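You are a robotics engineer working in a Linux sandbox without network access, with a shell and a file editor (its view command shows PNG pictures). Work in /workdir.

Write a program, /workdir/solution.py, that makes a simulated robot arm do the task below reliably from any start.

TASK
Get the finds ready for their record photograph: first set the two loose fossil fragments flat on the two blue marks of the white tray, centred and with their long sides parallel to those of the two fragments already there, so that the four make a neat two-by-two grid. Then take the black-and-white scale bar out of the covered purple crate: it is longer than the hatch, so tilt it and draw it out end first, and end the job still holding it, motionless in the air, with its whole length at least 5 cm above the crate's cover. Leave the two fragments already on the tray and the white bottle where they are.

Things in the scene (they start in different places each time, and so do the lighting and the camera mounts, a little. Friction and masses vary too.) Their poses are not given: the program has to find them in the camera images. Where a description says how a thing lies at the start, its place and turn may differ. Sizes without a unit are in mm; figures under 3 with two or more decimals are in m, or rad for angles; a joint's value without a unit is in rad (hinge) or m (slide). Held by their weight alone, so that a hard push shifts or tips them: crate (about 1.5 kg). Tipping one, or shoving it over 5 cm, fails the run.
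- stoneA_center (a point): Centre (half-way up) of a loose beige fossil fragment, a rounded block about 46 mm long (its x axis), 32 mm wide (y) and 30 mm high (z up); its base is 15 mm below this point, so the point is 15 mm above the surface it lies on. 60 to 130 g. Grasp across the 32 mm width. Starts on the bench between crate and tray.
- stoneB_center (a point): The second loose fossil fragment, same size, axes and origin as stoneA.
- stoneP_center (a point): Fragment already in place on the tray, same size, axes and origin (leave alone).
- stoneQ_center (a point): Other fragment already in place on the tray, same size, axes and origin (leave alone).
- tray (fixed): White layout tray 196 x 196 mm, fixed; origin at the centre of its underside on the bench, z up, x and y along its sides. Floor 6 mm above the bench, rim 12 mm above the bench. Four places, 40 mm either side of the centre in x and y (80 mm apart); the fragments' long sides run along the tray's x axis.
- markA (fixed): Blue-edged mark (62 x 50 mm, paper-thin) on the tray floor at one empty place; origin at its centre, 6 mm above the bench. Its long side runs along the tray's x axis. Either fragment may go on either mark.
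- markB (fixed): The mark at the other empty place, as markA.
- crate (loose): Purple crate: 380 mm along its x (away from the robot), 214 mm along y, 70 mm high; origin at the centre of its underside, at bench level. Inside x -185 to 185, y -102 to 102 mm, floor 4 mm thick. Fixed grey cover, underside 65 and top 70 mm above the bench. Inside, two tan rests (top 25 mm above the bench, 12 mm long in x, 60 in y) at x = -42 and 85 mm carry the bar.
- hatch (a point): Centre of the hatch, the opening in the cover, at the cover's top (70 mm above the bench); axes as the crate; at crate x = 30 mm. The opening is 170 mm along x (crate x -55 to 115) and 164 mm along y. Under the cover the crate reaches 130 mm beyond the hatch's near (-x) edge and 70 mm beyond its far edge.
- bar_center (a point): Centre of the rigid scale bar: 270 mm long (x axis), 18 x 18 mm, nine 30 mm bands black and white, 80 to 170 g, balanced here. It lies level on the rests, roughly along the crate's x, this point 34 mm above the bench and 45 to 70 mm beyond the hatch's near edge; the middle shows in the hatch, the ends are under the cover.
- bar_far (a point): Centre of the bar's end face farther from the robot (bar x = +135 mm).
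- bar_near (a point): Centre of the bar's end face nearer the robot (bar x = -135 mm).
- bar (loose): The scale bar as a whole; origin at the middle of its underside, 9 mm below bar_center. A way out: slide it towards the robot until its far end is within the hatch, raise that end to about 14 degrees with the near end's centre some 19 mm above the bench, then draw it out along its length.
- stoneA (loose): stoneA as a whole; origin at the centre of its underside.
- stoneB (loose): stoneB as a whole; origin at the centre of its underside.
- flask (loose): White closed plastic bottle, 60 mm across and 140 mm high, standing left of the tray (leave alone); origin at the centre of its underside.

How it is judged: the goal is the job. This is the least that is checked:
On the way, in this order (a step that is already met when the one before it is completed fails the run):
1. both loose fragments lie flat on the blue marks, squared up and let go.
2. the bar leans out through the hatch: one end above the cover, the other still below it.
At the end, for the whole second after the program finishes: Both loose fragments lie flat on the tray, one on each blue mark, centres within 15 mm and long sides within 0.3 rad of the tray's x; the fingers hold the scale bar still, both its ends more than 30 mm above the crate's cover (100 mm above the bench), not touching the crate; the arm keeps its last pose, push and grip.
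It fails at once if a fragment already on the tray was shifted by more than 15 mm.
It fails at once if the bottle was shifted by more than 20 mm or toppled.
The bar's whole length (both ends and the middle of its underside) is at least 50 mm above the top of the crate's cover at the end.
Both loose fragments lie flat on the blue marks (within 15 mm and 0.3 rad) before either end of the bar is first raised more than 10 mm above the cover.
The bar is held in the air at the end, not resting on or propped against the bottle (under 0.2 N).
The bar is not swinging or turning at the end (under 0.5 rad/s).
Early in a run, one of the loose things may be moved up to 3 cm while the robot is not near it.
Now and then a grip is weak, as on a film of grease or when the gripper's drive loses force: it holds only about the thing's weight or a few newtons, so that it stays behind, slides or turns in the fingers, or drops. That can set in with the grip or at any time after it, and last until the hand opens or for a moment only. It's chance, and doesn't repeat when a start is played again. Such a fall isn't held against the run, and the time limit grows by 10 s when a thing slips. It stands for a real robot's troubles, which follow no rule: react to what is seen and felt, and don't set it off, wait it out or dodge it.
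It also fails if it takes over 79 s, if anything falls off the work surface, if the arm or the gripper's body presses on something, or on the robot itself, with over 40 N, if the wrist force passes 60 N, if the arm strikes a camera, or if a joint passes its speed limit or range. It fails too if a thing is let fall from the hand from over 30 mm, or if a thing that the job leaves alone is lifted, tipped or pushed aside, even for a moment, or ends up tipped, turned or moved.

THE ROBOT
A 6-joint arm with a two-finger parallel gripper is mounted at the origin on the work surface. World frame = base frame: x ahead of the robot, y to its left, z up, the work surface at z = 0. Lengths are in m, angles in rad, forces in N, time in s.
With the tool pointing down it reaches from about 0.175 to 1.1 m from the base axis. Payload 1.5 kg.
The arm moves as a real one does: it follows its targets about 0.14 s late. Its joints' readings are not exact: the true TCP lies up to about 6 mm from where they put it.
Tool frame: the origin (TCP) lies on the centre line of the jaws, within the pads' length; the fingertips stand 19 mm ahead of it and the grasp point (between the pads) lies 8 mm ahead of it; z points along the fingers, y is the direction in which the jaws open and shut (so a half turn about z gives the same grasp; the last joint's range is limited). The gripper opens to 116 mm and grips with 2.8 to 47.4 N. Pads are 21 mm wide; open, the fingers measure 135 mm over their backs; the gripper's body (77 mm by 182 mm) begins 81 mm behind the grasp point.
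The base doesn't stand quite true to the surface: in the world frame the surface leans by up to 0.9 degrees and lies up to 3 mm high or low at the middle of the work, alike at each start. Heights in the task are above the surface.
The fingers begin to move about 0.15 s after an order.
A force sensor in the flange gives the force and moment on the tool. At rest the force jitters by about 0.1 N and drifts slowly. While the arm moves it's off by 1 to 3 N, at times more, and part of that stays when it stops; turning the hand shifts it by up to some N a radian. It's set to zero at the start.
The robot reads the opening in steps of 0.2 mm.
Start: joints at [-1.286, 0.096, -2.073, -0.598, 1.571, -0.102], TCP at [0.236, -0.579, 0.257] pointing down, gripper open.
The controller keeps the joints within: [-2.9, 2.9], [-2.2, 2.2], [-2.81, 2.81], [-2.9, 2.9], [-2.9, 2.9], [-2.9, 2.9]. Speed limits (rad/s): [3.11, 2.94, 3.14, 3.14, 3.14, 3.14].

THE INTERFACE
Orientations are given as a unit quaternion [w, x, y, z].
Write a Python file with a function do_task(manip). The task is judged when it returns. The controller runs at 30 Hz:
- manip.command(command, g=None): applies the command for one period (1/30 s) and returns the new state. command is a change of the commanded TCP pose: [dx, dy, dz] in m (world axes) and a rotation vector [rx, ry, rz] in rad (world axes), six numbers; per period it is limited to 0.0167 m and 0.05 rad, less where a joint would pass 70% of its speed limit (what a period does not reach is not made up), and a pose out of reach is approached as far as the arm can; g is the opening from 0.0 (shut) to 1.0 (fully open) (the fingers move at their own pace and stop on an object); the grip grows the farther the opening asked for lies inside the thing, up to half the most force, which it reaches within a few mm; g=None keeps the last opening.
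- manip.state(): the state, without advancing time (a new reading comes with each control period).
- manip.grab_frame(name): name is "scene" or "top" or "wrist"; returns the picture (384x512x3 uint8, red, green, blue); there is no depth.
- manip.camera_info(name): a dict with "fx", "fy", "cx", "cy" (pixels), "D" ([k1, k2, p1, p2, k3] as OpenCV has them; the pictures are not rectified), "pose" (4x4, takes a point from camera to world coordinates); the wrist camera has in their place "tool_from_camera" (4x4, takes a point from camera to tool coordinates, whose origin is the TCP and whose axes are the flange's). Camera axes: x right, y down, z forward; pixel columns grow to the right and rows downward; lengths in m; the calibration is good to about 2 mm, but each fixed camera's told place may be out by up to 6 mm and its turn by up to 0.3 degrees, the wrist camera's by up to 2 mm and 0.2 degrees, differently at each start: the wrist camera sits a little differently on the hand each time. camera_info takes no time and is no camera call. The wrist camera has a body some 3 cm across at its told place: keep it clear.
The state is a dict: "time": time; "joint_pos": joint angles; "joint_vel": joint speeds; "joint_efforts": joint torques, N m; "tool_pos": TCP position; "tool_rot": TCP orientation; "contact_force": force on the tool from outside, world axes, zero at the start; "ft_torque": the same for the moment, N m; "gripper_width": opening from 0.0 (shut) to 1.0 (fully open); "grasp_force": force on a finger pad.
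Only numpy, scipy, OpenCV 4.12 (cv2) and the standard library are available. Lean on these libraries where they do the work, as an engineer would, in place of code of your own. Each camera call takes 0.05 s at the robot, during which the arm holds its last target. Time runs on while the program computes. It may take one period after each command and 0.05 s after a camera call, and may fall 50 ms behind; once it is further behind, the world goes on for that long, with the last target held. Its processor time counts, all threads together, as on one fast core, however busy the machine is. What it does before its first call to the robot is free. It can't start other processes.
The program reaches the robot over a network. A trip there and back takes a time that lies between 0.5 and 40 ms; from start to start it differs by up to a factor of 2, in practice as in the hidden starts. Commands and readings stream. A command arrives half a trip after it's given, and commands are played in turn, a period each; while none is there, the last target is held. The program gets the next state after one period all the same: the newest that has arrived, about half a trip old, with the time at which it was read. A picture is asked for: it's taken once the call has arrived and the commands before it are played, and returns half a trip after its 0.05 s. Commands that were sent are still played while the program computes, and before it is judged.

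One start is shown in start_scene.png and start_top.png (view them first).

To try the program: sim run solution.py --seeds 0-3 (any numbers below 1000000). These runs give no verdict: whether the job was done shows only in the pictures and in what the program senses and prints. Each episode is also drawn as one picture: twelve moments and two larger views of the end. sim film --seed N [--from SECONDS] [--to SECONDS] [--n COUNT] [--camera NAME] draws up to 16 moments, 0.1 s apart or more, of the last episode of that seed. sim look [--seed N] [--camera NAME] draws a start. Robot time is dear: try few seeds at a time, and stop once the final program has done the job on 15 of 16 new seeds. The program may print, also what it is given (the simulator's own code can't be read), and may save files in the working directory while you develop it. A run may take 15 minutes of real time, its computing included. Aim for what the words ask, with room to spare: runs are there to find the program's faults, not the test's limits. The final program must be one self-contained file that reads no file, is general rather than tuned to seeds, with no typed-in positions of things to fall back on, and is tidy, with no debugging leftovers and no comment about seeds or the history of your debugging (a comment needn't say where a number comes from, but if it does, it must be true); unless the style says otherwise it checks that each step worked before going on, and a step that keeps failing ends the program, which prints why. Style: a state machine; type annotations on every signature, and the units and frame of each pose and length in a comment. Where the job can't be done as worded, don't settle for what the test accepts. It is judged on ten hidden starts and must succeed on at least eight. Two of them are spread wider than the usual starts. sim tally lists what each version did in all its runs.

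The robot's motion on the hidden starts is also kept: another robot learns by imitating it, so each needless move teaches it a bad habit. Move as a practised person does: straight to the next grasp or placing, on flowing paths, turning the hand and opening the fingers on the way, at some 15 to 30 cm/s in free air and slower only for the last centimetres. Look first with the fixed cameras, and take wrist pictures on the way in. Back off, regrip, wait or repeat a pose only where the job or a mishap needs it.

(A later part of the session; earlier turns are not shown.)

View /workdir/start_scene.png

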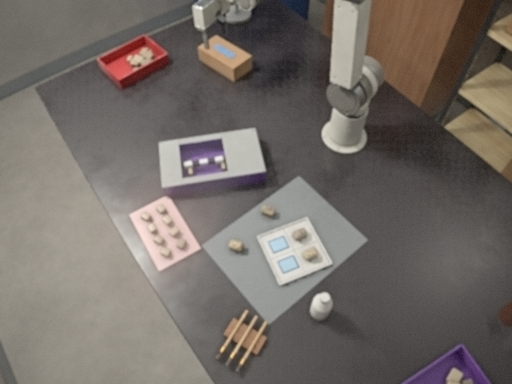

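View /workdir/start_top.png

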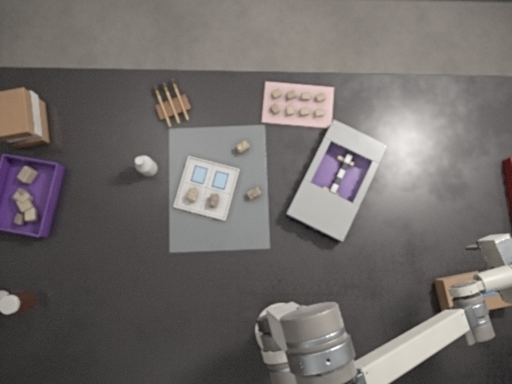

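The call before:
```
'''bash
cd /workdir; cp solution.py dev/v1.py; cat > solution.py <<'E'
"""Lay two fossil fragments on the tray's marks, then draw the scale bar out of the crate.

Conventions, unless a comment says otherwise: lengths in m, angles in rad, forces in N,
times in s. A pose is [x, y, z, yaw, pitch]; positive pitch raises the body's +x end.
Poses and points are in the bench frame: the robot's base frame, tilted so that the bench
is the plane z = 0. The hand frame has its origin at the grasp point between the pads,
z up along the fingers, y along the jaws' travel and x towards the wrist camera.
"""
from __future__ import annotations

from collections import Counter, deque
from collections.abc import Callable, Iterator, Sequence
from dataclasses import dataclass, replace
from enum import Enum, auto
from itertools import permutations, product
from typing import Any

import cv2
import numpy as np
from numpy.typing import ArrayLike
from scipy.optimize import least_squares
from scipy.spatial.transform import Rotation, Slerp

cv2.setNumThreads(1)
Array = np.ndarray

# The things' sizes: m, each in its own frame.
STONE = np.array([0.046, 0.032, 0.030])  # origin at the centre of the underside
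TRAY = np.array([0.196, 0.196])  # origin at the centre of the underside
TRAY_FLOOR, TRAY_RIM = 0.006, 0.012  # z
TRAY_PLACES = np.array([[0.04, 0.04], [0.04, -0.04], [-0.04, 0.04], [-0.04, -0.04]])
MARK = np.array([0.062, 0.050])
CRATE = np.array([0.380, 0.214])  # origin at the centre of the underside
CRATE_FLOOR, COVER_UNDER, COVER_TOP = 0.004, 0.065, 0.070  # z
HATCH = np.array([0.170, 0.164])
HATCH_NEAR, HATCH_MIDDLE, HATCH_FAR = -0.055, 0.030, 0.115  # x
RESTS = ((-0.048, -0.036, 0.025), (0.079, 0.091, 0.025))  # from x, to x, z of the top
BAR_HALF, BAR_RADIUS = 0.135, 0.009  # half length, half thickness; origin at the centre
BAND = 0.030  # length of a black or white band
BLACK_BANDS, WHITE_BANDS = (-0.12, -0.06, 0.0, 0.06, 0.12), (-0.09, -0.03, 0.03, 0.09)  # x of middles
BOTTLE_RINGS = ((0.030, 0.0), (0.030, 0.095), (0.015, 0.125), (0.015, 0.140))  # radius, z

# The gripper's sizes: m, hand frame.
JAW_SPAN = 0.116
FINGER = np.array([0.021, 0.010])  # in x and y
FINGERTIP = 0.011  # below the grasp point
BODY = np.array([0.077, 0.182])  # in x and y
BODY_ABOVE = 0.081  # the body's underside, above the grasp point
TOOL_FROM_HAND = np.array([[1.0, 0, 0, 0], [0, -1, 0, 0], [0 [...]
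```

    return [stone for _, stone in sorted(matches, key=lambda match: -match[0])]


def sag(gripped: View, now: View, held: Array) -> float:
    """How far (m) a held fragment has slid along the fingers between two wrist pictures.

    held: its pose in the hand frame when it was gripped. No match counts as the longest slide.
    """
    stone, top = compose(gripped.hand, held), rectangle(0.7 * STONE, z=STONE[2])
    pixels = gripped.project(stone, top)
    u, v, wide, high = cv2.boundingRect(pixels.astype(np.float32))
    before, after = (np.abs(view.shade - cv2.blur(view.shade, (7, 7))) for view in (gripped, now))
    scores = cv2.matchTemplate(after[v - 20:v + high + 20, u - 4:u + wide + 4],
                               before[v:v + high, u:u + wide], cv2.TM_CCOEFF_NORMED)
    _, best, _, (_, row) = cv2.minMaxLoc(scores)
    rows_per_m = np.mean(pixels - gripped.project(raised(stone, -0.01), top), axis=0)[1] / 0.01
    return min(0.02, abs((row - 20) / rows_per_m)) if best > 0.25 else 0.02


def find_clutter(view: View) -> list[Blob]:
    """Pink and red things on the bench that are far larger than a fragment."""
    reddish = (view.tint(view.violet) > 0.012) & (view.tint(view.warm) > 0.012)
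    return [blob for blob in view.blobs(reddish, 0.01, bridged=5) if blob.size[1] > 0.08]


def find_bottle(view: View, near: Array, reach: float, tray: Tray) -> Array:
    """The likeliest pose of the bottle off the tray, within `reach` (m) of a pose."""
    body, cap = view.silhouette(near, BOTTLE_SHAPE, 0.01), around(ring(*BOTTLE_RINGS[-1])[::2], 1.0)
    outline = joined([cap, body])
    nx, ny = view.normals(near, outline)[1].T
    slopes = [cv2.Sobel(view.shade, -1, *order, scale=1 / 8) for order in ((1, 0), (0, 1))]
    for half, step in ((reach, 0.005), (0.006, 0.0015)):
        guesses = varied(near, steps(half, step), steps(half, step))
        guesses = guesses[beyond(guesses, tray.frame, TRAY) > 0.015]
        pixels = view.project(guesses, outline[0])
        dx, dy = (sample(slope, pixels) for slope in slopes)
        fall = -(dx * nx + dy * ny)
        # The cap's top is brighter than what is round it; glare on the bench may outshine the sides.
        top = fall[:, :len(cap[0])] / 0.08
        sides = (np.maximum(fall, -0.7 * fall) - np.abs(dx * ny - dy * nx))[:, len(cap[0]):] / 0.15
        near = guesses[np.argmax(sum(np.sqrt(np.clip(part, 0, 1)).mean(axis=1) for part in (top, sides)))]
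    return near


def uncovered(view: View, crate: Array, points: Array) -> Array:
    """Whether points (... x 3, m) are in sight past the crate's cover."""
    local, eye = inside(crate, points), inside(crate, view.eye)
    through = np.ones(points.shape[:-1], bool)
    for z in (COVER_UNDER, COVER_TOP):
        crossing = local + (eye - local) * (z - local[..., 2:]) / (eye[2] - local[..., 2:])
        through &= np.all(np.abs(crossing[..., :2] - [HATCH_MIDDLE, 0]) < HATCH / 2 - 0.003, axis=-1)
    return through | (local[..., 2] > COVER_TOP)


def fit_bar(view: View, crate: Array, bar: Array, slack: Array, reaches: Sequence[int]) -> tuple[Array, float]:
    """The bar's pose from the edges of its black bands, and the fit's support."""
    bands = [around(rectangle((BAND, 2 * BAR_RADIUS), (x, 0), BAR_RADIUS), 0.003) for x in BLACK_BANDS]

    def outline(at: Array) -> Outline:
        points, tangents = joined(bands)
        # Where a side or end face is turned to the camera, its lower edge is the one that shows.
        outer = (tangents[:, 0] != 0) | (np.abs(points[:, 0]) > BAR_HALF - 0.001)
        points[outer & ~left_of((points, tangents), inside(at, view.eye)), 2] = -BAR_RADIUS
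        shown = uncovered(view, crate, placed(at, points)) & (sample(view.clear, view.project(at, points)) > 0)
        return points[shown], tangents[shown]

    return fit(view, -view.blue, bar, outline, slack, reaches, 4)


def likeliest_bar(view: View, crate: Array, guesses: Array, expected: Array) -> Array | None:
    """Of many poses of the bar, the one whose changes from black to white match the picture best.

    The bands repeat, so of equal matches the one nearest the expected pose is taken.
    """
    # Per change of colour: two points on its black side, then two on its white side (m, bar frame).
    probes = np.array([[x + side * (BAND / 2 + step), y, BAR_RADIUS] for x in WHITE_BANDS for side in (-1, 1)
                       for step in (0.005, -0.005) for y in (-0.005, 0.005)])
    pixels = view.project(guesses, probes).reshape(len(guesses), -1, 4, 2)
    shade = sample(view.shade, pixels)
    change = np.clip((shade[..., 2:].min(axis=-1) - shade[..., :2].max(axis=-1)) / 0.5, 0, 1)
    grey = sample(view.tint(view.violet), pixels).max(axis=-1) < 0.04
    shown = sample(view.clear, pixels).all(axis=-1) & uncovered(view, crate, placed(guesses, probes[::4]))
    matches = np.sum(shown * (change * grey - 0.3), axis=1)
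    best = np.argmax(matches - 4 * np.linalg.norm((guesses - expected) * [1, 1, 1, 0.05, 0.05], axis=1))
    return guesses[best] if matches[best] > 1.0 else None


def settle_bar(view: View, crate: Array, bar: Array) -> Array | None:
    """The pose of a bar that lies near a pose in or on the crate, or None if it is not seen there.

    From above, height and pitch are hard to see; they follow from what the bar lies on.
    """
    for reaches in ((8, 4), (3, 2)):
        local = relative(crate, bar)
        rest = resting_bar(local[0], ends_out(local)) + pose(y=local[1], yaw=local[3])
        bar, support = fit_bar(view, crate, compose(crate, rest), pose(0.005, 0.005, 0, 0.05), reaches)
    if support < 0.7:  # it may be caught on something else
        freed, freed_support = fit_bar(view, crate, bar, pose(0.005, 0.005, 0.008, 0.05, 0.1), (8, 4, 2))
        if freed_support > support + 0.2:
            bar, support = freed, freed_support
    return bar if support > 0.4 else None


# ---------------------------------------------------------------------------------- the hand

RATE = 30.0  # control periods per second
FAST, STEADY, CAREFUL, CREEP = 0.27, 0.17, 0.08, 0.012  # m/s
YAW_RATE, PITCH_RATE = 1.2, 0.45  # rad/s
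Leg = tuple[Array, float]  # the hand's pose at the leg's end, and its speed (m/s)


def tool_transform(state: dict[str, Any]) -> Array:
    """The measured 4x4 transform (m) from the tool frame to the base frame."""
    result = np.eye(4)
    result[:3, :3] = Rotation.from_quat(state["tool_rot"], scalar_first=True).as_matrix()
    result[:3, 3] = state["tool_pos"]
    return result


class Hand:
    """Moves the gripper along a route of legs that may be changed under way.

    A lead pose runs along the legs. The arm is sent a weighted mean of the latest lead poses,
    which rounds the corners and eases every start and stop.
    """

    WEIGHTS = np.hanning(14)[1:-1] / np.hanning(14).sum()

    def __init__(self, manip: Any) -> None:
        self.manip = manip
        self.state = manip.state()
        self.sent = tool_transform(self.state)  # 4x4 (m), the commanded tool frame to the base frame
        self.lead = self.pose
        self.trail = deque([self.lead] * len(self.WEIGHTS), len(self.WEIGHTS))  # the latest lead poses
        self.route: deque[Leg] = deque()
        self.opening = self.width  # m, asked for
        self.forces = deque([np.array(self.state["contact_force"])] * 12, 12)  # N, base frame

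    @property
    def pose(self) -> Array:
        """The measured pose of the hand."""
        return pose_of(BENCH_FROM_BASE @ tool_transform(self.state) @ TOOL_FROM_HAND)

    @property
    def width(self) -> float:
        """The measured opening (m)."""
        return self.state["gripper_width"] * JAW_SPAN

    @property
    def push(self) -> Array:
        """The force (N, base frame) that has newly come on the hand, free of the sensor's drift."""
        return self.forces[-1] - np.mean(list(self.forces)[:6], axis=0)

    def follow(self, *legs: Leg) -> None:
        """Take a new route from where the lead pose is."""
        self.route = deque(legs)

    def halt(self) -> None:
        """Stop where the hand is now."""
        self.route.clear()
        self.lead = self.pose
        self.trail.extend([self.lead] * len(self.WEIGHTS))

    def step(self) -> None:
        """Play one control period."""
        left = 1 / RATE
        while self.route and left > 0:
            goal, speed = self.route[0]
            change = goal - self.lead
            needed = max(np.linalg.norm(change[:3]) / speed, abs(change[3]) / YAW_RATE, abs(change[4]) / PITCH_RATE)
            self.lead = self.route.popleft()[0] if needed <= left else self.lead + change * left / needed
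            left -= needed
        self.trail.append(self.lead)
        target = BASE_FROM_BENCH @ matrix(self.WEIGHTS @ self.trail) @ np.linalg.inv(TOOL_FROM_HAND)
        move = target[:3, 3] - self.sent[:3, 3]
        turn = Rotation.from_matrix(target[:3, :3] @ self.sent[:3, :3].T).as_rotvec()
        move /= max(1.0, np.linalg.norm(move) / 0.015)  # within what one period may ask for
        turn /= max(1.0, np.linalg.norm(turn) / 0.045)
        self.sent[:3, 3] += move
        self.sent[:3, :3] = Rotation.from_rotvec(turn).as_matrix() @ self.sent[:3, :3]
        self.state = self.manip.command([*move, *turn], float(np.clip(self.opening / JAW_SPAN, 0, 1)))
        self.forces.append(np.array(self.state["contact_force"]))

    def play(self, until: Callable[[], bool], longest: float) -> bool:
        """Play on until a condition holds, for at most `longest` s; whether it held."""
        for _ in range(round(longest * RATE)):
            self.step()
            if until():
                return True
        return False

    def travel(self, until: Callable[[], bool] = lambda: False, settle: float = 0.6) -> bool:
        """Play the route and `settle` s more, or until a condition holds; whether it held.

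        The arm comes to rest about 0.6 s after the lead pose.
        """
        while self.route:
            self.step()
            if until():
                return True
        return self.play(until, settle)

    def near(self, goal: Array, distance: float) -> bool:
        """Whether the hand is within a horizontal distance (m) of a pose, and nearly turned to it."""
        return apart(self.pose, goal) < distance and abs(wrap(self.pose[3] - goal[3])) < 0.3

    def arch(self, goal: Array, rise: float, top: float, drop: float) -> list[Leg]:
        """Legs that go straight up to `rise`, over at `top` and down to `drop` above a goal pose.

        The three heights are z (m). The hand turns on the way; a short way has a lower top.
        """
        start, distance = self.lead, apart(self.lead, goal)
        rise = max(rise, start[2])
        top = max(drop, min(top, rise + distance))

        def at(share: float, z: float, turned: float) -> Array:
            return at_height(start + (goal - start) * [share, share, 0, turned, turned], z)

        first, last = (min(0.4, 1.3 * max(0.0, top - z) / (distance + 1e-6)) for z in (rise, drop))
        return [(at(0, rise, 0), STEADY), (at(first, max(top, rise), first), FAST),
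                (at(1 - last, top, 1), FAST), (at(1, drop, 1), (FAST + STEADY) / 2)]

    def descend(self, *legs: Leg) -> bool:
        """Go down to a grasp, returning as it is time to order the fingers shut; whether it was free."""
        self.follow(*legs)
        blocked = self.travel(lambda: self.push[2] > 5.0, settle=0.15)
        if blocked:
            self.halt()
        return not blocked

    def shut(self, span: float) -> bool:
        """Shut the fingers on a thing `span` m across; whether they stopped on it."""
        self.opening = span - 0.010
        widths = deque([np.inf] * 2, 3)

        def stopped() -> bool:
            widths.append(self.width)
            return widths[-1] < span + 0.005 and widths[0] - widths[-1] < 0.0005

        return self.play(stopped, 1.0) and not self.empty(span)

    def empty(self, span: float) -> bool:
        """Whether the fingers have shut past a thing `span` m across."""
        return self.width < span - 0.005

    def let_go(self, opening: float) -> None:
        """Open the fingers to a width (m), returning as soon as they are off the thing."""
        width, self.opening = self.width, opening
        self.play(lambda: self.width > min(width + 0.002, opening - 0.002), 0.6)

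    def watch(self, name: str) -> View:
        """A picture from a fixed camera."""
        info = self.manip.camera_info(name)
        return View(self.manip.grab_frame(name), info, BENCH_FROM_BASE @ info["pose"])

    def look(self) -> View:
        """A wrist picture, with the gripper's own parts marked as in the way."""
        info, before = self.manip.camera_info("wrist"), self.manip.state()
        rgb = self.manip.grab_frame("wrist")
        self.state = self.manip.state()
        # The picture is exposed just before the call's 0.05 s begin, between these two readings.
        share = 1 - 0.058 / max(self.state["time"] - before["time"], 0.058)
        ends = BENCH_FROM_BASE @ np.array([tool_transform(before), tool_transform(self.state)])
        tool = (1 - share) * ends[0] + share * ends[1]
        tool[:3, :3] = Slerp([0, 1], Rotation.from_matrix(ends[:, :3, :3]))(share).as_matrix()
        view = View(rgb, info, tool @ info["tool_from_camera"])
        view.hand = pose_of(tool @ TOOL_FROM_HAND)
        offset = (before["gripper_width"] * JAW_SPAN + FINGER[1]) / 2
        for side in (-1, 1):
            view.hide(view.hand, block(FINGER, -FINGERTIP, BODY_ABOVE, (0, side * offset)))
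        view.hide(view.hand, rectangle((0.024, 2 * BODY[1]), z=BODY_ABOVE))  # the fingers' slides
        return view


# ---------------------------------------------------------------------------------- the job

TRIES = 4  # of anything that goes wrong
STONE_GRIP = 0.019  # m, the grasp point above a fragment's underside
BOTTLE_ROOM = 0.035  # m, wanted between the gripper's body and the bottle's axis
OVER_STONES, OVER_COVER = 0.065, 0.095  # m, z of the grasp point with the fingertips clear of them
BAR_GRIP = pose(z=0.003, pitch=-0.12)  # the hand in the bar's frame, leaning off the hatch's near edge
BAR_OPENING = 0.042  # m
# The bar's way out, as poses in the crate frame.
BAR_BACK = pose(-0.034, 0.0, 0.043, 0.0, 0.03)  # drawn back, its far end within the hatch
BAR_RISING = pose(-0.034, 0.0, 0.0455, 0.0, 0.17)
BAR_TILTED = pose(-0.026, 0.0, 0.0505, 0.0, 0.245)  # its far end above the cover
BAR_FREE = pose(0.092, 0.0, 0.0855, 0.0, 0.28)  # its near end within the hatch
BAR_SHOWN = 0.165  # m, z of its centre at the end: its underside is 86 mm above the cover
# Poses (crate frame) in which the bar can lie: on its rests, and wherever it may have fallen.
BAR_ON_RESTS = np.array([resting_bar(x, 0) for x in np.arange(-0.042, 0.049, 0.005)])
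BAR_FALLEN = np.array([resting_bar(x, out)
                       for out, (low, high) in enumerate([(-0.052, 0.05), (-0.015, 0.17), (-0.02, 0.08)])
                       for x in np.arange(low, high, 0.005)])


class Step(Enum):
    SURVEY = auto()
    REACH_STONE = auto()
    GRIP_STONE = auto()
    CARRY_STONE = auto()
    RELEASE_STONE = auto()
    FIND_STONE = auto()
    REACH_BAR = auto()
    GRIP_BAR = auto()
    DRAW_BAR = auto()
    REST_BAR = auto()
    DONE = auto()
    FAILED = auto()


@dataclass
class Pick:
    """How one fragment is to be taken to one mark."""

    stone: int  # index into Job.stones
    mark: int  # index into TRAY_PLACES
    endwise: bool  # across its length, where there is no room to take it across its width
    grasp: Array  # the hand's pose
    span: float  # m, the fragment's size between the fingers
    opening: float  # m, of the fingers on the way down
    cost: float  # m of travel, with penalties for lack of room


class Job:
    """The state machine: each step's method does its part, checks it and names the next step."""

    camera: str  # the fixed camera that made the survey
    surveyed: Tray  # the tray as that camera has it
    bottle: Array  # pose, as that camera has it
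    tray: Tray
    crate: Array  # pose
    bar: Array  # pose
    stones: list[Array]  # poses of the two loose fragments
    clutter: list[Blob]
    pick: Pick
    held: Array  # pose of the held thing, hand frame
    gripped: View  # the wrist picture taken as a fragment was gripped
    grip_force: float  # N, as the bar was gripped

    def __init__(self, manip: Any) -> None:
        self.hand = Hand(manip)
        self.setbacks: Counter[str] = Counter()
        self.tray_measured = False  # by the wrist camera
        self.fallen: set[int] = set()  # fragments that have slipped from the fingers
        self.bar_fallen = False

    def run(self) -> None:
        step = Step.SURVEY
        while step not in (Step.DONE, Step.FAILED):
            step = getattr(self, step.name.lower())()
        if step is Step.FAILED:
            self.hand.follow()
            self.hand.travel()

    def setback(self, reason: str, remedy: Step) -> Step:
        """Go on with a remedy, unless the same thing has gone wrong too often."""
        self.setbacks[reason] += 1
        if self.setbacks[reason] >= TRIES:
            print(f"Giving up after {TRIES} tries: {reason}.")
            return Step.FAILED
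        print(f"{self.hand.state['time']:.1f} s: {reason}; trying again.")
        return remedy

    # ------------------------------------------------------------------------------ looking first

    def survey(self) -> Step:
        """Find everything roughly with a fixed camera, changing cameras if that fails."""
        self.camera = ("top", "scene")[sum(self.setbacks.values()) % 2]
        view = self.hand.watch(self.camera)
        tray, crate = find_tray(view), find_crate(view)
        if tray is None or crate is None:
            return self.setback("the tray or the crate is not to be seen", Step.SURVEY)
        self.surveyed, self.tray, self.crate, self.clutter = tray, replace(tray), crate, find_clutter(view)
        others = [(tray.frame, TRAY), (crate, CRATE), *((blob.frame, blob.size) for blob in self.clutter)]

        def loose(at: Array) -> bool:
            between = crate[1] - 0.1 < at[1] < tray.frame[1] + 0.1 and apart(at, (crate + tray.frame) / 2) < 0.4
            return between and all(beyond(at, *other) > 0 for other in others)

        self.stones = find_stones(view, self.floor, loose)[:2]
        if len(self.stones) < 2:
            return self.setback("two loose fragments are not to be seen", Step.SURVEY)
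        self.bottle = find_bottle(view, tray.frame + pose(y=0.22), 0.2, tray)
        self.bar = compose(crate, BAR_ON_RESTS[len(BAR_ON_RESTS) // 2])
        return Step.REACH_STONE

    def measure_crate(self, view: View, slack: Array) -> bool:
        """Update the crate's pose from a wrist picture; whether it was seen. slack: as in fit()."""
        crate, support = fit_crate(view, self.crate, slack, (14, 6, 2))
        if support < 0.45 or abs(crate[2]) > 0.015:
            return False
        self.crate, self.bar = crate, compose(crate, relative(self.crate, self.bar))
        return True

    def measure_tray(self, view: View) -> bool:
        """Update the tray's pose from a wrist picture; whether it is known that well."""
        slack = pose(0.004, 0.004, 0.002, 0.02) if self.tray_measured else pose(0.03, 0.03, 0.006, 0.05)
        frame, support = fit_tray(view, self.tray, slack, (10, 4, 2))
        if support > 0.35 and abs(frame[2]) < 0.015:
            self.tray.frame, self.tray_measured = frame, True
        return self.tray_measured

    # ------------------------------------------------------------------------------ the fragments

    def floor(self, at: Array) -> float:
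        """The z (m) of the bench, or of the tray's floor, under a pose."""
        return self.tray.frame[2] + (TRAY_FLOOR if beyond(at, self.tray.frame, TRAY) < 0 else 0.0)

    def lies_on(self, stone: int, mark: int) -> bool:
        at, place = self.stones[stone], self.tray.place(mark)
        return apart(at, place) < 0.008 and abs(wrap(at[3] - place[3], np.pi)) < 0.17

    def bottle_room(self, mark: int, endwise: bool) -> float:
        """The distance (m) from the gripper's body, as it sets down on a mark, to the bottle's axis."""
        return float(beyond(self.bottle, self.surveyed.place(mark), BODY[::-1] if endwise else BODY))

    def plan(self, stone: int, mark: int, endwise: bool, yaw: float) -> Pick:
        """A pick of one fragment for one mark, with the hand turned least from a yaw (rad)."""
        at, other, place = self.stones[stone], self.stones[1 - stone], self.tray.place(mark)
        span = STONE[0 if endwise else 1]
        grasp = pose(*at[:2], self.floor(at) + STONE_GRIP, yaw + wrap(at[3] + endwise * np.pi / 2 - yaw, np.pi))
        fingers = placed(grasp, joined([around(rectangle(FINGER, (0, side * (span + FINGER[1]) / 2)), 0.004)
                                        for side in (-1, 1)])[0])
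        tall = [(self.crate, CRATE), *((frame, STONE) for frame in [other, *self.tray.taken()])]
        clutter = min((beyond(fingers, blob.frame, blob.size).min() for blob in self.clutter), default=1.0)
        room = min(clutter + 0.008, *(beyond(fingers, *thing).min() for thing in tall))  # m, round the fingers
        if min(clutter, np.abs(beyond(fingers, self.tray.frame, TRAY)).min()) < 0.02:
            grasp = raised(grasp, 0.007)  # the fingertips stay above a low rim

        other_mark = sum(self.tray.marks) - mark
        later = [] if self.lies_on(1 - stone, other_mark) else [other, self.tray.place(other_mark)]
        trip = [self.hand.lead, at, place, *later, self.bar]
        crowded = BOTTLE_ROOM - self.bottle_room(mark, endwise)
        cost = (sum(map(apart, trip, trip[1:])) + 0.5 * endwise + 150 * max(0.0, 0.012 - room)
                + (1.0 + 100 * crowded if crowded > 0 else 0.0) + 5.0 * (apart(other, place) < 0.06))
        return Pick(stone, mark, endwise, grasp, span, span + float(np.clip(room, 0.008, 0.020)), cost)

    def choose(self) -> Pick | None:
        """The best next pick, or None if both fragments lie on their marks."""
        pairs = list(product((0, 1), self.tray.marks))
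        done = [pair for pair in pairs if self.lies_on(*pair)]
        picks = [self.plan(stone, mark, endwise, self.tray.frame[3]) for stone, mark in pairs
                 if all(stone != s and mark != m for s, m in done) for endwise in (False, True)]
        return min(picks, key=lambda pick: pick.cost, default=None)

    def spot(self, view: View, reach: float, other_reach: float) -> bool:
        """Update the loose fragments' poses from a wrist picture; whether the picked one was seen.

        The picked one is sought within `reach` (m) of where it was, the other within `other_reach`.
        """
        order = (self.pick.stone, 1 - self.pick.stone)
        known, reaches = [self.stones[stone] for stone in order], (reach, other_reach)
        for taken in self.tray.taken() + ([] if other_reach else known[1:]):
            view.hide(taken, STONE_SHAPE)

        def wanted(at: Array) -> bool:
            return (any(apart(at, was) < far + 0.02 for was, far in zip(known, reaches) if far)
                    and beyond(at, self.crate, CRATE) > 0
                    and all(beyond(at, blob.frame, blob.size) > -0.01 for blob in self.clutter))

        def mismatch(pair: tuple[Array | None, ...]) -> float:
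            return sum(far if at is None else apart(at, was) for at, was, far in zip(pair, known, reaches))

        seen = min(permutations([None, None, *find_stones(view, self.floor, wanted)], 2), key=mismatch)
        for stone, at in zip(order, seen):
            if at is not None:
                self.stones[stone] = at
        return seen[0] is not None

    def reach_stone(self) -> Step:
        """Go to the next fragment, correcting the way from a wrist picture on the way in."""
        hand, pick = self.hand, self.choose()
        if pick is None:
            return Step.REACH_BAR
        self.pick, hand.opening = pick, pick.opening
        # The hand stays above the gate (z, m) until it has seen where the fragment and the crate are.
        by_crate = beyond(pick.grasp, self.crate, CRATE) < 0.1
        gate = OVER_COVER if by_crate else pick.grasp[2] + 0.038
        drop = gate + (0.035 if apart(hand.lead, pick.grasp) > 0.06 else 0.0)
        hand.follow(*hand.arch(pick.grasp, OVER_STONES, drop + 0.02, drop), (at_height(pick.grasp, gate), STEADY))
        hand.travel(lambda: hand.near(pick.grasp, 0.035))
        view = hand.look()
        if by_crate:
            self.measure_crate(view, pose(0.04, 0.04, 0, 0.05))
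        other = 1 - pick.stone
        in_way = apart(self.stones[other], pick.grasp) < 0.13 and not any(self.lies_on(other, m) for m in self.tray.marks)
        if not self.spot(view, 0.06, 0.055 if in_way else 0.0):
            return self.setback("a fragment is not where it was", Step.FIND_STONE)

        options = (self.plan(pick.stone, pick.mark, endwise, pick.grasp[3]) for endwise in (False, True))
        self.pick = pick = min(options, key=lambda new: new.cost + 0.6 * (new.endwise != pick.endwise))
        hand.opening = pick.opening
        if not hand.descend((at_height(pick.grasp, gate), STEADY), (raised(pick.grasp, 0.03), STEADY),
                            (pick.grasp, CAREFUL)):
            return self.setback("the fingers met something on the way down", Step.FIND_STONE)
        return Step.GRIP_STONE

    def grip_stone(self) -> Step:
        """Shut the fingers, and note how the fragment sits in them."""
        hand, pick = self.hand, self.pick
        gripped, room = hand.shut(pick.span), self.bottle_room(pick.mark, pick.endwise)
        if room < BOTTLE_ROOM + 0.03:  # it may have been moved into the way
            self.bottle = find_bottle(hand.watch(self.camera), self.bottle, 0.04, self.surveyed)
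        if not gripped or self.bottle_room(pick.mark, pick.endwise) < min(room, BOTTLE_ROOM) - 0.006:
            hand.let_go(pick.opening)
            return self.setback("the grip on a fragment will not do", Step.REACH_STONE)

        # The fingers have centred and squared it; its place along the pads shows in a picture.
        self.gripped, at = hand.look(), self.stones[pick.stone]
        side = np.sign(hand.pose[3] - self.tray.frame[3]) if pick.endwise else 0.0
        self.held = pose(relative(hand.pose, at)[0], 0.0, self.floor(at) - hand.pose[2], -side * np.pi / 2)
        seen, support = fit_stone(self.gripped, compose(hand.pose, self.held), pose(0.003, 0.003), (8, 3))
        if support > 0.4:
            self.held[0] = relative(hand.pose, seen)[0]
        return Step.CARRY_STONE

    def carry_stone(self) -> Step:
        """Carry the fragment over to its mark and lower it until it touches."""
        hand, pick = self.hand, self.pick
        goal = holding(self.tray.place(pick.mark), self.held)
        over = goal[2] + 0.052  # m, z at which it clears the fragments on the tray
        hand.follow(*hand.arch(goal, over - 0.02, over, over - 0.02))
        hand.travel(lambda: hand.empty(pick.span) or hand.near(goal, 0.055))
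        if hand.empty(pick.span):
            return self.lose_stone()

        view = hand.look()
        view.hide(compose(view.hand, self.held), STONE_SHAPE, margin=6)
        doubt = (0.010 if pick.stone in self.fallen else 0.004) + sag(self.gripped, view, self.held)  # m, in z
        if not self.measure_tray(view):
            return self.setback("the marks are not to be seen", Step.CARRY_STONE)
        shift = holding(self.tray.place(pick.mark), self.held) - goal
        goal = goal + shift
        hand.follow(*((at + shift, speed) for at, speed in hand.route), (raised(goal, max(0.025, doubt)), STEADY),
                    (raised(goal, doubt), CAREFUL), (raised(goal, -0.006), CREEP))
        hand.travel(lambda: hand.empty(pick.span)
                    or hand.push[2] > (1.8 if hand.pose[2] < goal[2] + doubt + 0.004 else 6.0))
        if hand.empty(pick.span):
            return self.lose_stone()
        hand.halt()
        if hand.pose[2] > goal[2] + 0.025:
            return self.setback("something is in the way of the mark", Step.CARRY_STONE)
        self.stones[pick.stone] = compose(hand.pose, self.held)
        return Step.RELEASE_STONE

    def lose_stone(self) -> Step:
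        at = compose(self.hand.pose, self.held)
        self.stones[self.pick.stone] = pose(*at[:2], self.floor(at), at[3])
        self.fallen.add(self.pick.stone)
        return self.setback("a fragment slipped from the fingers", Step.FIND_STONE)

    def release_stone(self) -> Step:
        """Let go, and check as the hand starts up that the fragment lies true."""
        hand, pick = self.hand, self.pick
        hand.let_go(pick.span + (0.012 if pick.endwise else 0.020))
        hand.follow((at_height(hand.lead, OVER_STONES), STEADY))
        hand.play(lambda: len(hand.route) == 0, 0.15)
        view = hand.look()
        if not self.spot(view, 0.04, 0.0):
            return self.setback("the fragment set down is not to be seen", Step.FIND_STONE)
        view.hide(self.stones[pick.stone], STONE_SHAPE)
        self.measure_tray(view)
        if not self.lies_on(pick.stone, pick.mark):
            return self.setback("a fragment lies off its mark", Step.REACH_STONE)
        return Step.REACH_STONE

    def find_stone(self) -> Step:
        """Look for a strayed fragment from above where it should be, from higher up if need be."""
        hand = self.hand
        hand.opening = max(hand.opening, STONE[1] + 0.02)
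        for z, back in ((0.12, 0.0), (0.2, 0.04), (0.3, -0.06)):  # m: height, and offset along the hand's -x
            above = compose(pose(*self.stones[self.pick.stone][:2], z, hand.lead[3]), pose(-back))
            hand.follow(*hand.arch(above, OVER_COVER, z, z))
            hand.travel()
            if self.spot(hand.look(), 0.25, 0.04):  # in falling it may have struck the other
                return Step.REACH_STONE
        return self.setback("a fragment is lost from sight", Step.FIND_STONE)

    # ------------------------------------------------------------------------------ the scale bar

    def reach_bar(self) -> Step:
        """Go to the bar's middle, correcting the way from a wrist picture on the way in."""
        hand = self.hand
        if self.bar_fallen:  # look the whole hatch over, at rest
            x = np.clip(relative(self.crate, self.bar)[0], 0.02, 0.08)
            above = compose(self.crate, pose(x, pitch=BAR_GRIP[4]))
            hand.opening = BAR_OPENING
            hand.follow(*hand.arch(above, OVER_COVER, 0.145, 0.145))
            hand.travel()
            guesses = varied(BAR_FALLEN, 0, steps(0.048, 0.004), 0, steps(0.3, 0.05))
        else:
            above = compose(self.bar, BAR_GRIP)
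            hand.follow(*hand.arch(above, OVER_STONES, 0.165, 0.135), (at_height(above, OVER_COVER), STEADY))
            hand.travel(lambda: hand.near(above, 0.035))
            guesses = varied(BAR_ON_RESTS, 0, steps(0.032, 0.004), 0, steps(0.16, 0.04))
        view, bar = hand.look(), None
        if self.measure_crate(view, pose(0.045, 0.045, 0.008, 0.1)):
            guesses[:, :3], guesses[:, 3] = placed(self.crate, guesses[:, :3]), guesses[:, 3] + self.crate[3]
            bar = likeliest_bar(view, self.crate, guesses, self.bar)
        if bar is None or (bar := settle_bar(view, self.crate, bar)) is None:
            return self.lose_bar("the bar is not to be seen")

        self.bar, local = bar, relative(self.crate, bar)
        # The fingertips keep off the near rest, and off the cover if the bar lies on it.
        keep_off = pose(max(0.0, RESTS[0][1] + 0.016 - local[0]), 0.0, 0.003 * (local[2] > COVER_TOP))
        grasp = compose(bar, BAR_GRIP + keep_off)
        hand.opening = BAR_OPENING
        if not hand.descend((at_height(grasp, max(OVER_COVER, grasp[2] + 0.035)), STEADY),
                            (raised(grasp, 0.025), STEADY), (grasp, CAREFUL)):
            return self.lose_bar("the fingers met something in the crate")
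        return Step.GRIP_BAR

    def lose_bar(self, reason: str) -> Step:
        self.bar_fallen = True
        return self.setback(reason, Step.REACH_BAR)

    def grip_bar(self) -> Step:
        """Shut the fingers, and measure crate and bar once more with the hand at rest."""
        hand = self.hand
        if not hand.shut(2 * BAR_RADIUS):
            return self.lose_bar("the fingers missed the bar")
        self.grip_force = hand.state["grasp_force"]
        view = hand.look()
        self.measure_crate(view, pose(0.004, 0.004, 0.002, 0.01))
        squared = [1, 0, 1, 0, 1]  # the fingers have centred and squared it
        seen = settle_bar(view, self.crate, compose(view.hand, relative(view.hand, self.bar) * squared))
        self.held = relative(view.hand, self.bar if seen is None else seen) * squared
        return Step.DRAW_BAR

    def held_bar(self) -> Array:
        """The pose of the held bar in the crate frame."""
        return relative(self.crate, compose(self.hand.pose, self.held))

    def bar_legs(self, way: Sequence[Leg]) -> list[Leg]:
        """The hand's legs that take the bar through poses (crate frame) in its own upright plane."""
        x, y, _, yaw, _ = self.held_bar()
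        legs = [(holding(compose(self.crate, at * [1, 0, 1, 0, 1] + pose(y=y + (at[0] - x) * np.tan(yaw), yaw=yaw)),
                         self.held), speed) for at, speed in way]
        return [(pose(*at[:4], np.clip(at[4], -0.5, 0.5)), speed) for at, speed in legs]

    def way_out(self) -> list[Leg]:
        """The poses (crate frame) and speeds (m/s) that take the held bar out from where it lies."""
        bar = self.held_bar()
        out, near_x = ends_out(bar), bar_ends(bar)[0, 0]
        if out == 2 or near_x > HATCH_NEAR + 0.015:
            way = [(raised(bar, 0.015), CAREFUL)]
        elif out == 1:
            share = np.clip((bar[0] - BAR_TILTED[0]) / (BAR_FREE[0] - BAR_TILTED[0]), 0, 1)
            way = [(raised(bar, 0.003), CAREFUL / 2), (BAR_TILTED + share * (BAR_FREE - BAR_TILTED), CAREFUL / 2),
                   (BAR_FREE, 0.11)]
        else:
            way = [(raised(bar, 0.008), CAREFUL), (BAR_BACK, CAREFUL), (BAR_RISING, CAREFUL), (BAR_TILTED, CAREFUL),
                   (BAR_FREE, 0.11)]
        return [*way, (pose(max(way[-1][0][0], BAR_FREE[0] * (out < 2)), 0.0, BAR_SHOWN), STEADY)]

    def bar_moved(self) -> bool:
        """Whether a wrist picture shows that the bar has moved in the fingers; updates self.held."""
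        view = self.hand.look()
        expected, slack = compose(view.hand, self.held), pose(0.005, 0.003, 0.005, 0.03, 0.1)
        bar, support = fit_bar(view, self.crate, expected, slack, (8, 4, 2))
        if support < 0.75:
            guesses = varied(self.held, steps(0.04, 0.005), 0, (0, -0.008), 0, steps(0.6, 0.1))
            guesses[:, :3], guesses[:, 3:] = placed(view.hand, guesses[:, :3]), guesses[:, 3:] + view.hand[3:]
            if (guess := likeliest_bar(view, self.crate, guesses, expected)) is not None:
                bar, support = max((bar, support), fit_bar(view, self.crate, guess, slack, (14, 8, 4, 2)),
                                   key=lambda result: result[1])
        seen = relative(view.hand, bar) * [1, 0, 1, 0, 1]
        moved = bool(np.any(np.abs(seen - self.held)[[0, 2, 4]] > (0.005, 0.004, 0.05)))
        if moved and support > 0.5:
            self.held = seen
        return moved or support < 0.4

    def draw_bar(self) -> Step:
        """Draw the bar back, tilt it, draw it out and lift it, watching and feeling for mishaps."""
        hand, legs = self.hand, self.bar_legs(self.way_out())
        hand.follow(*legs)

        def mishap() -> bool:
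            return hand.empty(2 * BAR_RADIUS) or np.linalg.norm(hand.push) > 7.0

        # One look as the tilting begins, one as the bar comes free and one at rest.
        for legs_left in [count for count in (2, 1) if len(legs) > count + 2] + [None]:
            hand.travel(lambda: mishap() or len(hand.route) == legs_left)
            if mishap() or self.bar_moved():
                hand.halt()
                self.bar = compose(hand.pose, self.held)
                if hand.empty(2 * BAR_RADIUS):
                    return self.lose_bar("the bar slipped from the fingers")
                return self.setback("the bar caught or moved in the fingers", Step.REST_BAR)
        if hand.state["grasp_force"] < self.grip_force / 2:
            return self.setback("the grip on the bar has gone weak", Step.REST_BAR)
        if bar_ends(self.held_bar())[:, 2].min() - BAR_RADIUS < COVER_TOP + 0.06:
            return self.setback("the bar is not high enough", Step.DRAW_BAR)
        return Step.DONE

    def rest_bar(self) -> Step:
        """Lower the bar until the crate bears it and let go, so as to grip it afresh."""
        hand, bar = self.hand, self.held_bar()
        if ends_out(bar) == 2:  # lay it across the hatch
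            rest = resting_bar(HATCH_MIDDLE, 2)
            way = [(at_height(rest, max(bar[2], rest[2] + 0.02)), STEADY), (raised(rest, 0.008), CAREFUL)]
        else:
            rest = resting_bar(bar[0], ends_out(bar))
            way = [(raised(rest, 0.008), CAREFUL)] if bar[2] > rest[2] + 0.008 else []
        hand.follow(*self.bar_legs([*way, (rest, 2 * CREEP)]))
        hand.travel(lambda: hand.empty(2 * BAR_RADIUS) or (self.held_bar()[2] < rest[2] + 0.02 and hand.push[2] > 3.0))
        hand.halt()
        self.bar, self.bar_fallen = compose(hand.pose, self.held), True
        hand.let_go(BAR_OPENING)
        return Step.REACH_BAR


def do_task(manip: Any) -> None:
    Job(manip).run()
E
sed -i 's/\bcarry(/placed(/g' dev/clear.py
cat > dev/test_top.py <<'E'
from lib import *
np.set_printoptions(precision=3)
cam=sys.argv[1]
ci=pickle.load(open(sorted(glob.glob('/workdir/data/p0_*'))[0],'rb'))[cam][1]; s0=pickle.load(open(sorted(glob.glob('/workdir/data/p0_*'))[0],'rb'))['s']
class M:
    def state(s): return s0
    def camera_info(s,n): return ci
    def grab_frame(s,n): return bgr[...,::-1].copy()
K=2; ims=[]; n=0; ew=0
show=set(map(int,sys.argv[2:]))
for f in sorted(glob.glob(f'/workdir/data/{cam}_*.png'),key=lambda f:int(f.split('_')[-1][:-4])):
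    s=int(f.split('_')[-1][:-4]); bgr=cv2.imread(f); j=Job(M()); t=time.process_time(); r=j.survey(); t=time.process_time()-t; n+=1
    v=j.hand.watch(cam); im=cv2.resize(bgr,None,fx=K,fy=K,interpolation=cv2.INTER_CUBIC); odd=r!=Step.REACH_STONE
    if not odd:
        pk=j.choose(); sup=fit_crate(v,j.crate,pose(.005,.005,0,.05),(2,))[1]; ts=fit_tray(v,j.tray,pose(.005,.005,0,.05),(2,))[1]
        ss=[fit_stone(v,q,pose(.005,.005,0,.1),(2,))[1] for q in j.stones]
        odd=pk.endwise or pk.opening<pk.span+.0199 or sup<.8 or ts<.8 or min(ss)<.7 or abs(j.tray.frame[3])>.35 or abs(j.crate[3])>.7
        if odd: print(s,'endwise',pk.endwise,'margin %.1f'%((pk.opening-pk.span)*500),'crate %.2f tray %.2f'%(sup,ts),np.array(ss),'yaws %.2f %.2f'%(j.tray.frame[3],j.crate[3]),'bottle',np.array([j.bottle_room(m,False) for m in j.tray.marks]),'ms %d'%(t*1e3))
        for i in j.tray.marks: draw(im,v,j.tray.place(i),rectangle(MARK),(0,0,255),K)
        draw(im,v,j.crate,rectangle(CRATE,z=.07),(0,255,0),K)
        for p in j.stones: draw(im,v,p,STONE_SHAPE,(0,255,0),K)
        for b in j.clutter: draw(im,v,b.frame,rectangle(b.size),(255,0,0),K)
        draw(im,v,j.bottle,BOTTLE_SHAPE,(0,0,255),K)
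    else: print(s,'FAILED')
    if (odd and not show) or s in show:
        im=im[75*K:275*K,85*K:445*K].copy() if cam=='top' else cv2.resize(im[80*K:340*K,100*K:420*K],(720,585)); cv2.putText(im,str(s),(5,20),0,.6,(0,255,255)); ims.append(im)
print(n,len(ims),t); grid(ims[:15],3)
E
OMP_NUM_THREADS=1 python3 dev/test_top.py scene;  OMP_NUM_THREADS=1 python3 dev/test_top.py top
```

```text
0.0 s: the tray or the crate is not to be seen; trying again.
0 FAILED
0.0 s: the tray or the crate is not to be seen; trying again.
1 FAILED
0.0 s: the tray or the crate is not to be seen; trying again.
2 FAILED
0.0 s: the tray or the crate is not to be seen; trying again.
3 FAILED
0.0 s: the tray or the crate is not to be seen; trying again.
4 FAILED
0.0 s: the tray or the crate is not to be seen; trying again.
5 FAILED
0.0 s: the tray or the crate is not to be seen; trying again.
6 FAILED
0.0 s: the tray or the crate is not to be seen; trying again.
7 FAILED
0.0 s: the tray or the crate is not to be seen; trying again.
8 FAILED
0.0 s: the tray or the crate is not to be seen; trying again.
9 FAILED
0.0 s: the tray or the crate is not to be seen; trying again.
10 FAILED
0.0 s: the tray or the crate is not to be seen; trying again.
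11 FAILED
0.0 s: the tray or the crate is not to be seen; trying again.
12 FAILED
0.0 s: the tray or the crate is not to be seen; trying again.
13 FAILED
0.0 s: the tray or the crate is not to be seen; trying again.
14 FAILED
0.0 s: the tray or the crate is not to be seen; trying again.
15 FAILED
0.0 s: the tray or the crate is not to be seen; trying again.
17 FAILED
0.0 s: the tray or the crate is not to be seen; trying again.
18 FAILED
0.0 s: the tray or the crate is not to be seen; trying again.
19 FAILED
0.0 s: the tray or the crate is not to be seen; trying again.
20 FAILED
0.0 s: the tray or the crate is not to be seen; trying again.
21 FAILED
0.0 s: the tray or the crate is not to be seen; trying again.
22 FAILED
0.0 s: the tray or the crate is not to be seen; trying again.
23 FAILED
24 23 0.010282910000000034
0 endwise True margin 10.0 crate 0.97 tray 1.00 [0.99  0.479] yaws -0.30 -0.39 bottle [0.031 0.031] ms 68
2 endwise False margin 10.0 crate 0.80 tray 1.00 [1.    0.979] yaws -0.24 -0.57 bottle [0.138 0.218] ms 48
3 endwise False margin 10.0 crate 0.96 tray 1.00 [1.    0.479] yaws -0.02 0.06 bottle [0.114 0.194] ms 61
9 endwise False margin 10.0 crate 0.97 tray 1.00 [0.99  0.406] yaws -0.25 0.25 bottle [0.062 0.136] ms 61
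20 endwise False margin 10.0 crate 0.94 tray 1.00 [1.    0.552] yaws -0.14 -0.55 bottle [0.178 0.201] ms 52
22 endwise False margin 10.0 crate 1.00 tray 1.00 [1.   0.51] yaws -0.27 0.17 bottle [0.084 0.039] ms 53
26 endwise False margin 10.0 crate 0.99 tray 1.00 [1.    0.469] yaws -0.12 0.12 bottle [0.137 0.217] ms 57
29 endwise False margin 10.0 crate 0.94 tray 1.00 [1.  0.5] yaws 0.09 -0.25 bottle [0.168 0.241] ms 60
31 endwise False margin 10.0 crate 0.65 tray 1.00 [1. 1.] yaws 0.26 0.09 bottle [0.111 0.115] ms 55
33 endwise False margin 10.0 crate 0.98 tray 1.00 [1.    0.469] yaws -0.30 -0.04 bottle [0.235 0.151] ms 61
43 endwise False margin 9.5 crate 0.98 tray 1.00 [0.531 0.51 ] yaws 0.22 -0.24 bottle [0.099 0.167] ms 67
45 endwise False margin 4.0 crate 0.97 tray 1.00 [0.771 0.615] yaws 0.20 -0.12 bottle [0.192 0.118] ms 67
46 endwise False margin 10.0 crate 0.96 tray 1.00 [1.   0.51] yaws 0.01 -0.19 bottle [0.124 0.124] ms 55
47 endwise False margin 10.0 crate 0.96 tray 1.00 [1.    0.479] yaws 0.20 -0.08 bottle [0.14  0.212] ms 56
103 endwise False margin 10.0 crate 1.00 tray 1.00 [1.    0.521] yaws 0.15 0.19 bottle [0.122 0.13 ] ms 60
112 endwise False margin 10.0 crate 0.94 tray 1.00 [1.   0.49] yaws 0.17 -0.13 bottle [0.244 0.248] ms 59
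129 endwise False margin 10.0 crate 1.00 tray 1.00 [1.  0.5] yaws 0.30 0.25 bottle [0.252 0.171] ms 56
130 endwise False margin 10.0 crate 0.76 tray 1.00 [1.    0.375] yaws 0.14 0.30 bottle [0.244 0.263] ms 58
131 endwise False margin 10.0 crate 0.99 tray 1.00 [1.    0.438] yaws 0.10 -0.13 bottle [0.107 0.19 ] ms 57
132 endwise False margin 10.0 crate 0.96 tray 1.00 [1.   0.49] yaws 0.30 -0.08 bottle [0.095 0.14 ] ms 58
134 endwise False margin 10.0 crate 0.96 tray 1.00 [1.    0.688] yaws -0.08 0.28 bottle [0.155 0.23 ] ms 56
141 endwise False margin 10.0 crate 0.98 tray 1.00 [1.    0.469] yaws -0.06 -0.09 bottle [0.176 0.094] ms 62
145 endwise False margin 10.0 crate 0.97 tray 1.00 [1.    0.583] yaws -0.04 -0.65 bottle [0.153 0.04 ] ms 56
151 endwise False margin 10.0 crate 0.75 tray 1.00 [1.    0.969] yaws 0.23 -0.34 bottle [0.263 0.266] ms 56
154 endwise False margin 10.0 crate 0.99 tray 1.00 [1.  0.5] yaws 0.27 0.04 bottle [0.025 0.068] ms 63
168 endwise False margin 10.0 crate 0.99 tray 1.00 [0.99  0.479] yaws 0.16 -0.24 bottle [0.049 0.122] ms 69
172 endwise True margin 10.0 crate 1.00 tray 1.00 [1. 1.] yaws -0.05 0.04 bottle [0.025 0.027] ms 55
181 endwise False margin 10.0 crate 0.99 tray 1.00 [1.    0.531] yaws 0.25 0.12 bottle [0.278 0.2  ] ms 69
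186 endwise False margin 10.0 crate 0.99 tray 1.00 [1.    0.469] yaws 0.22 0.09 bottle [0.265 0.185] ms 61
202 endwise False margin 9.5 crate 0.96 tray 1.00 [1.    0.448] yaws 0.15 0.24 bottle [0.086 0.11 ] ms 67
215 endwise False margin 10.0 crate 0.62 tray 1.00 [0.906 1.   ] yaws -0.19 0.26 bottle [0.088 0.167] ms 57
168 31 0.0580907100000001
```

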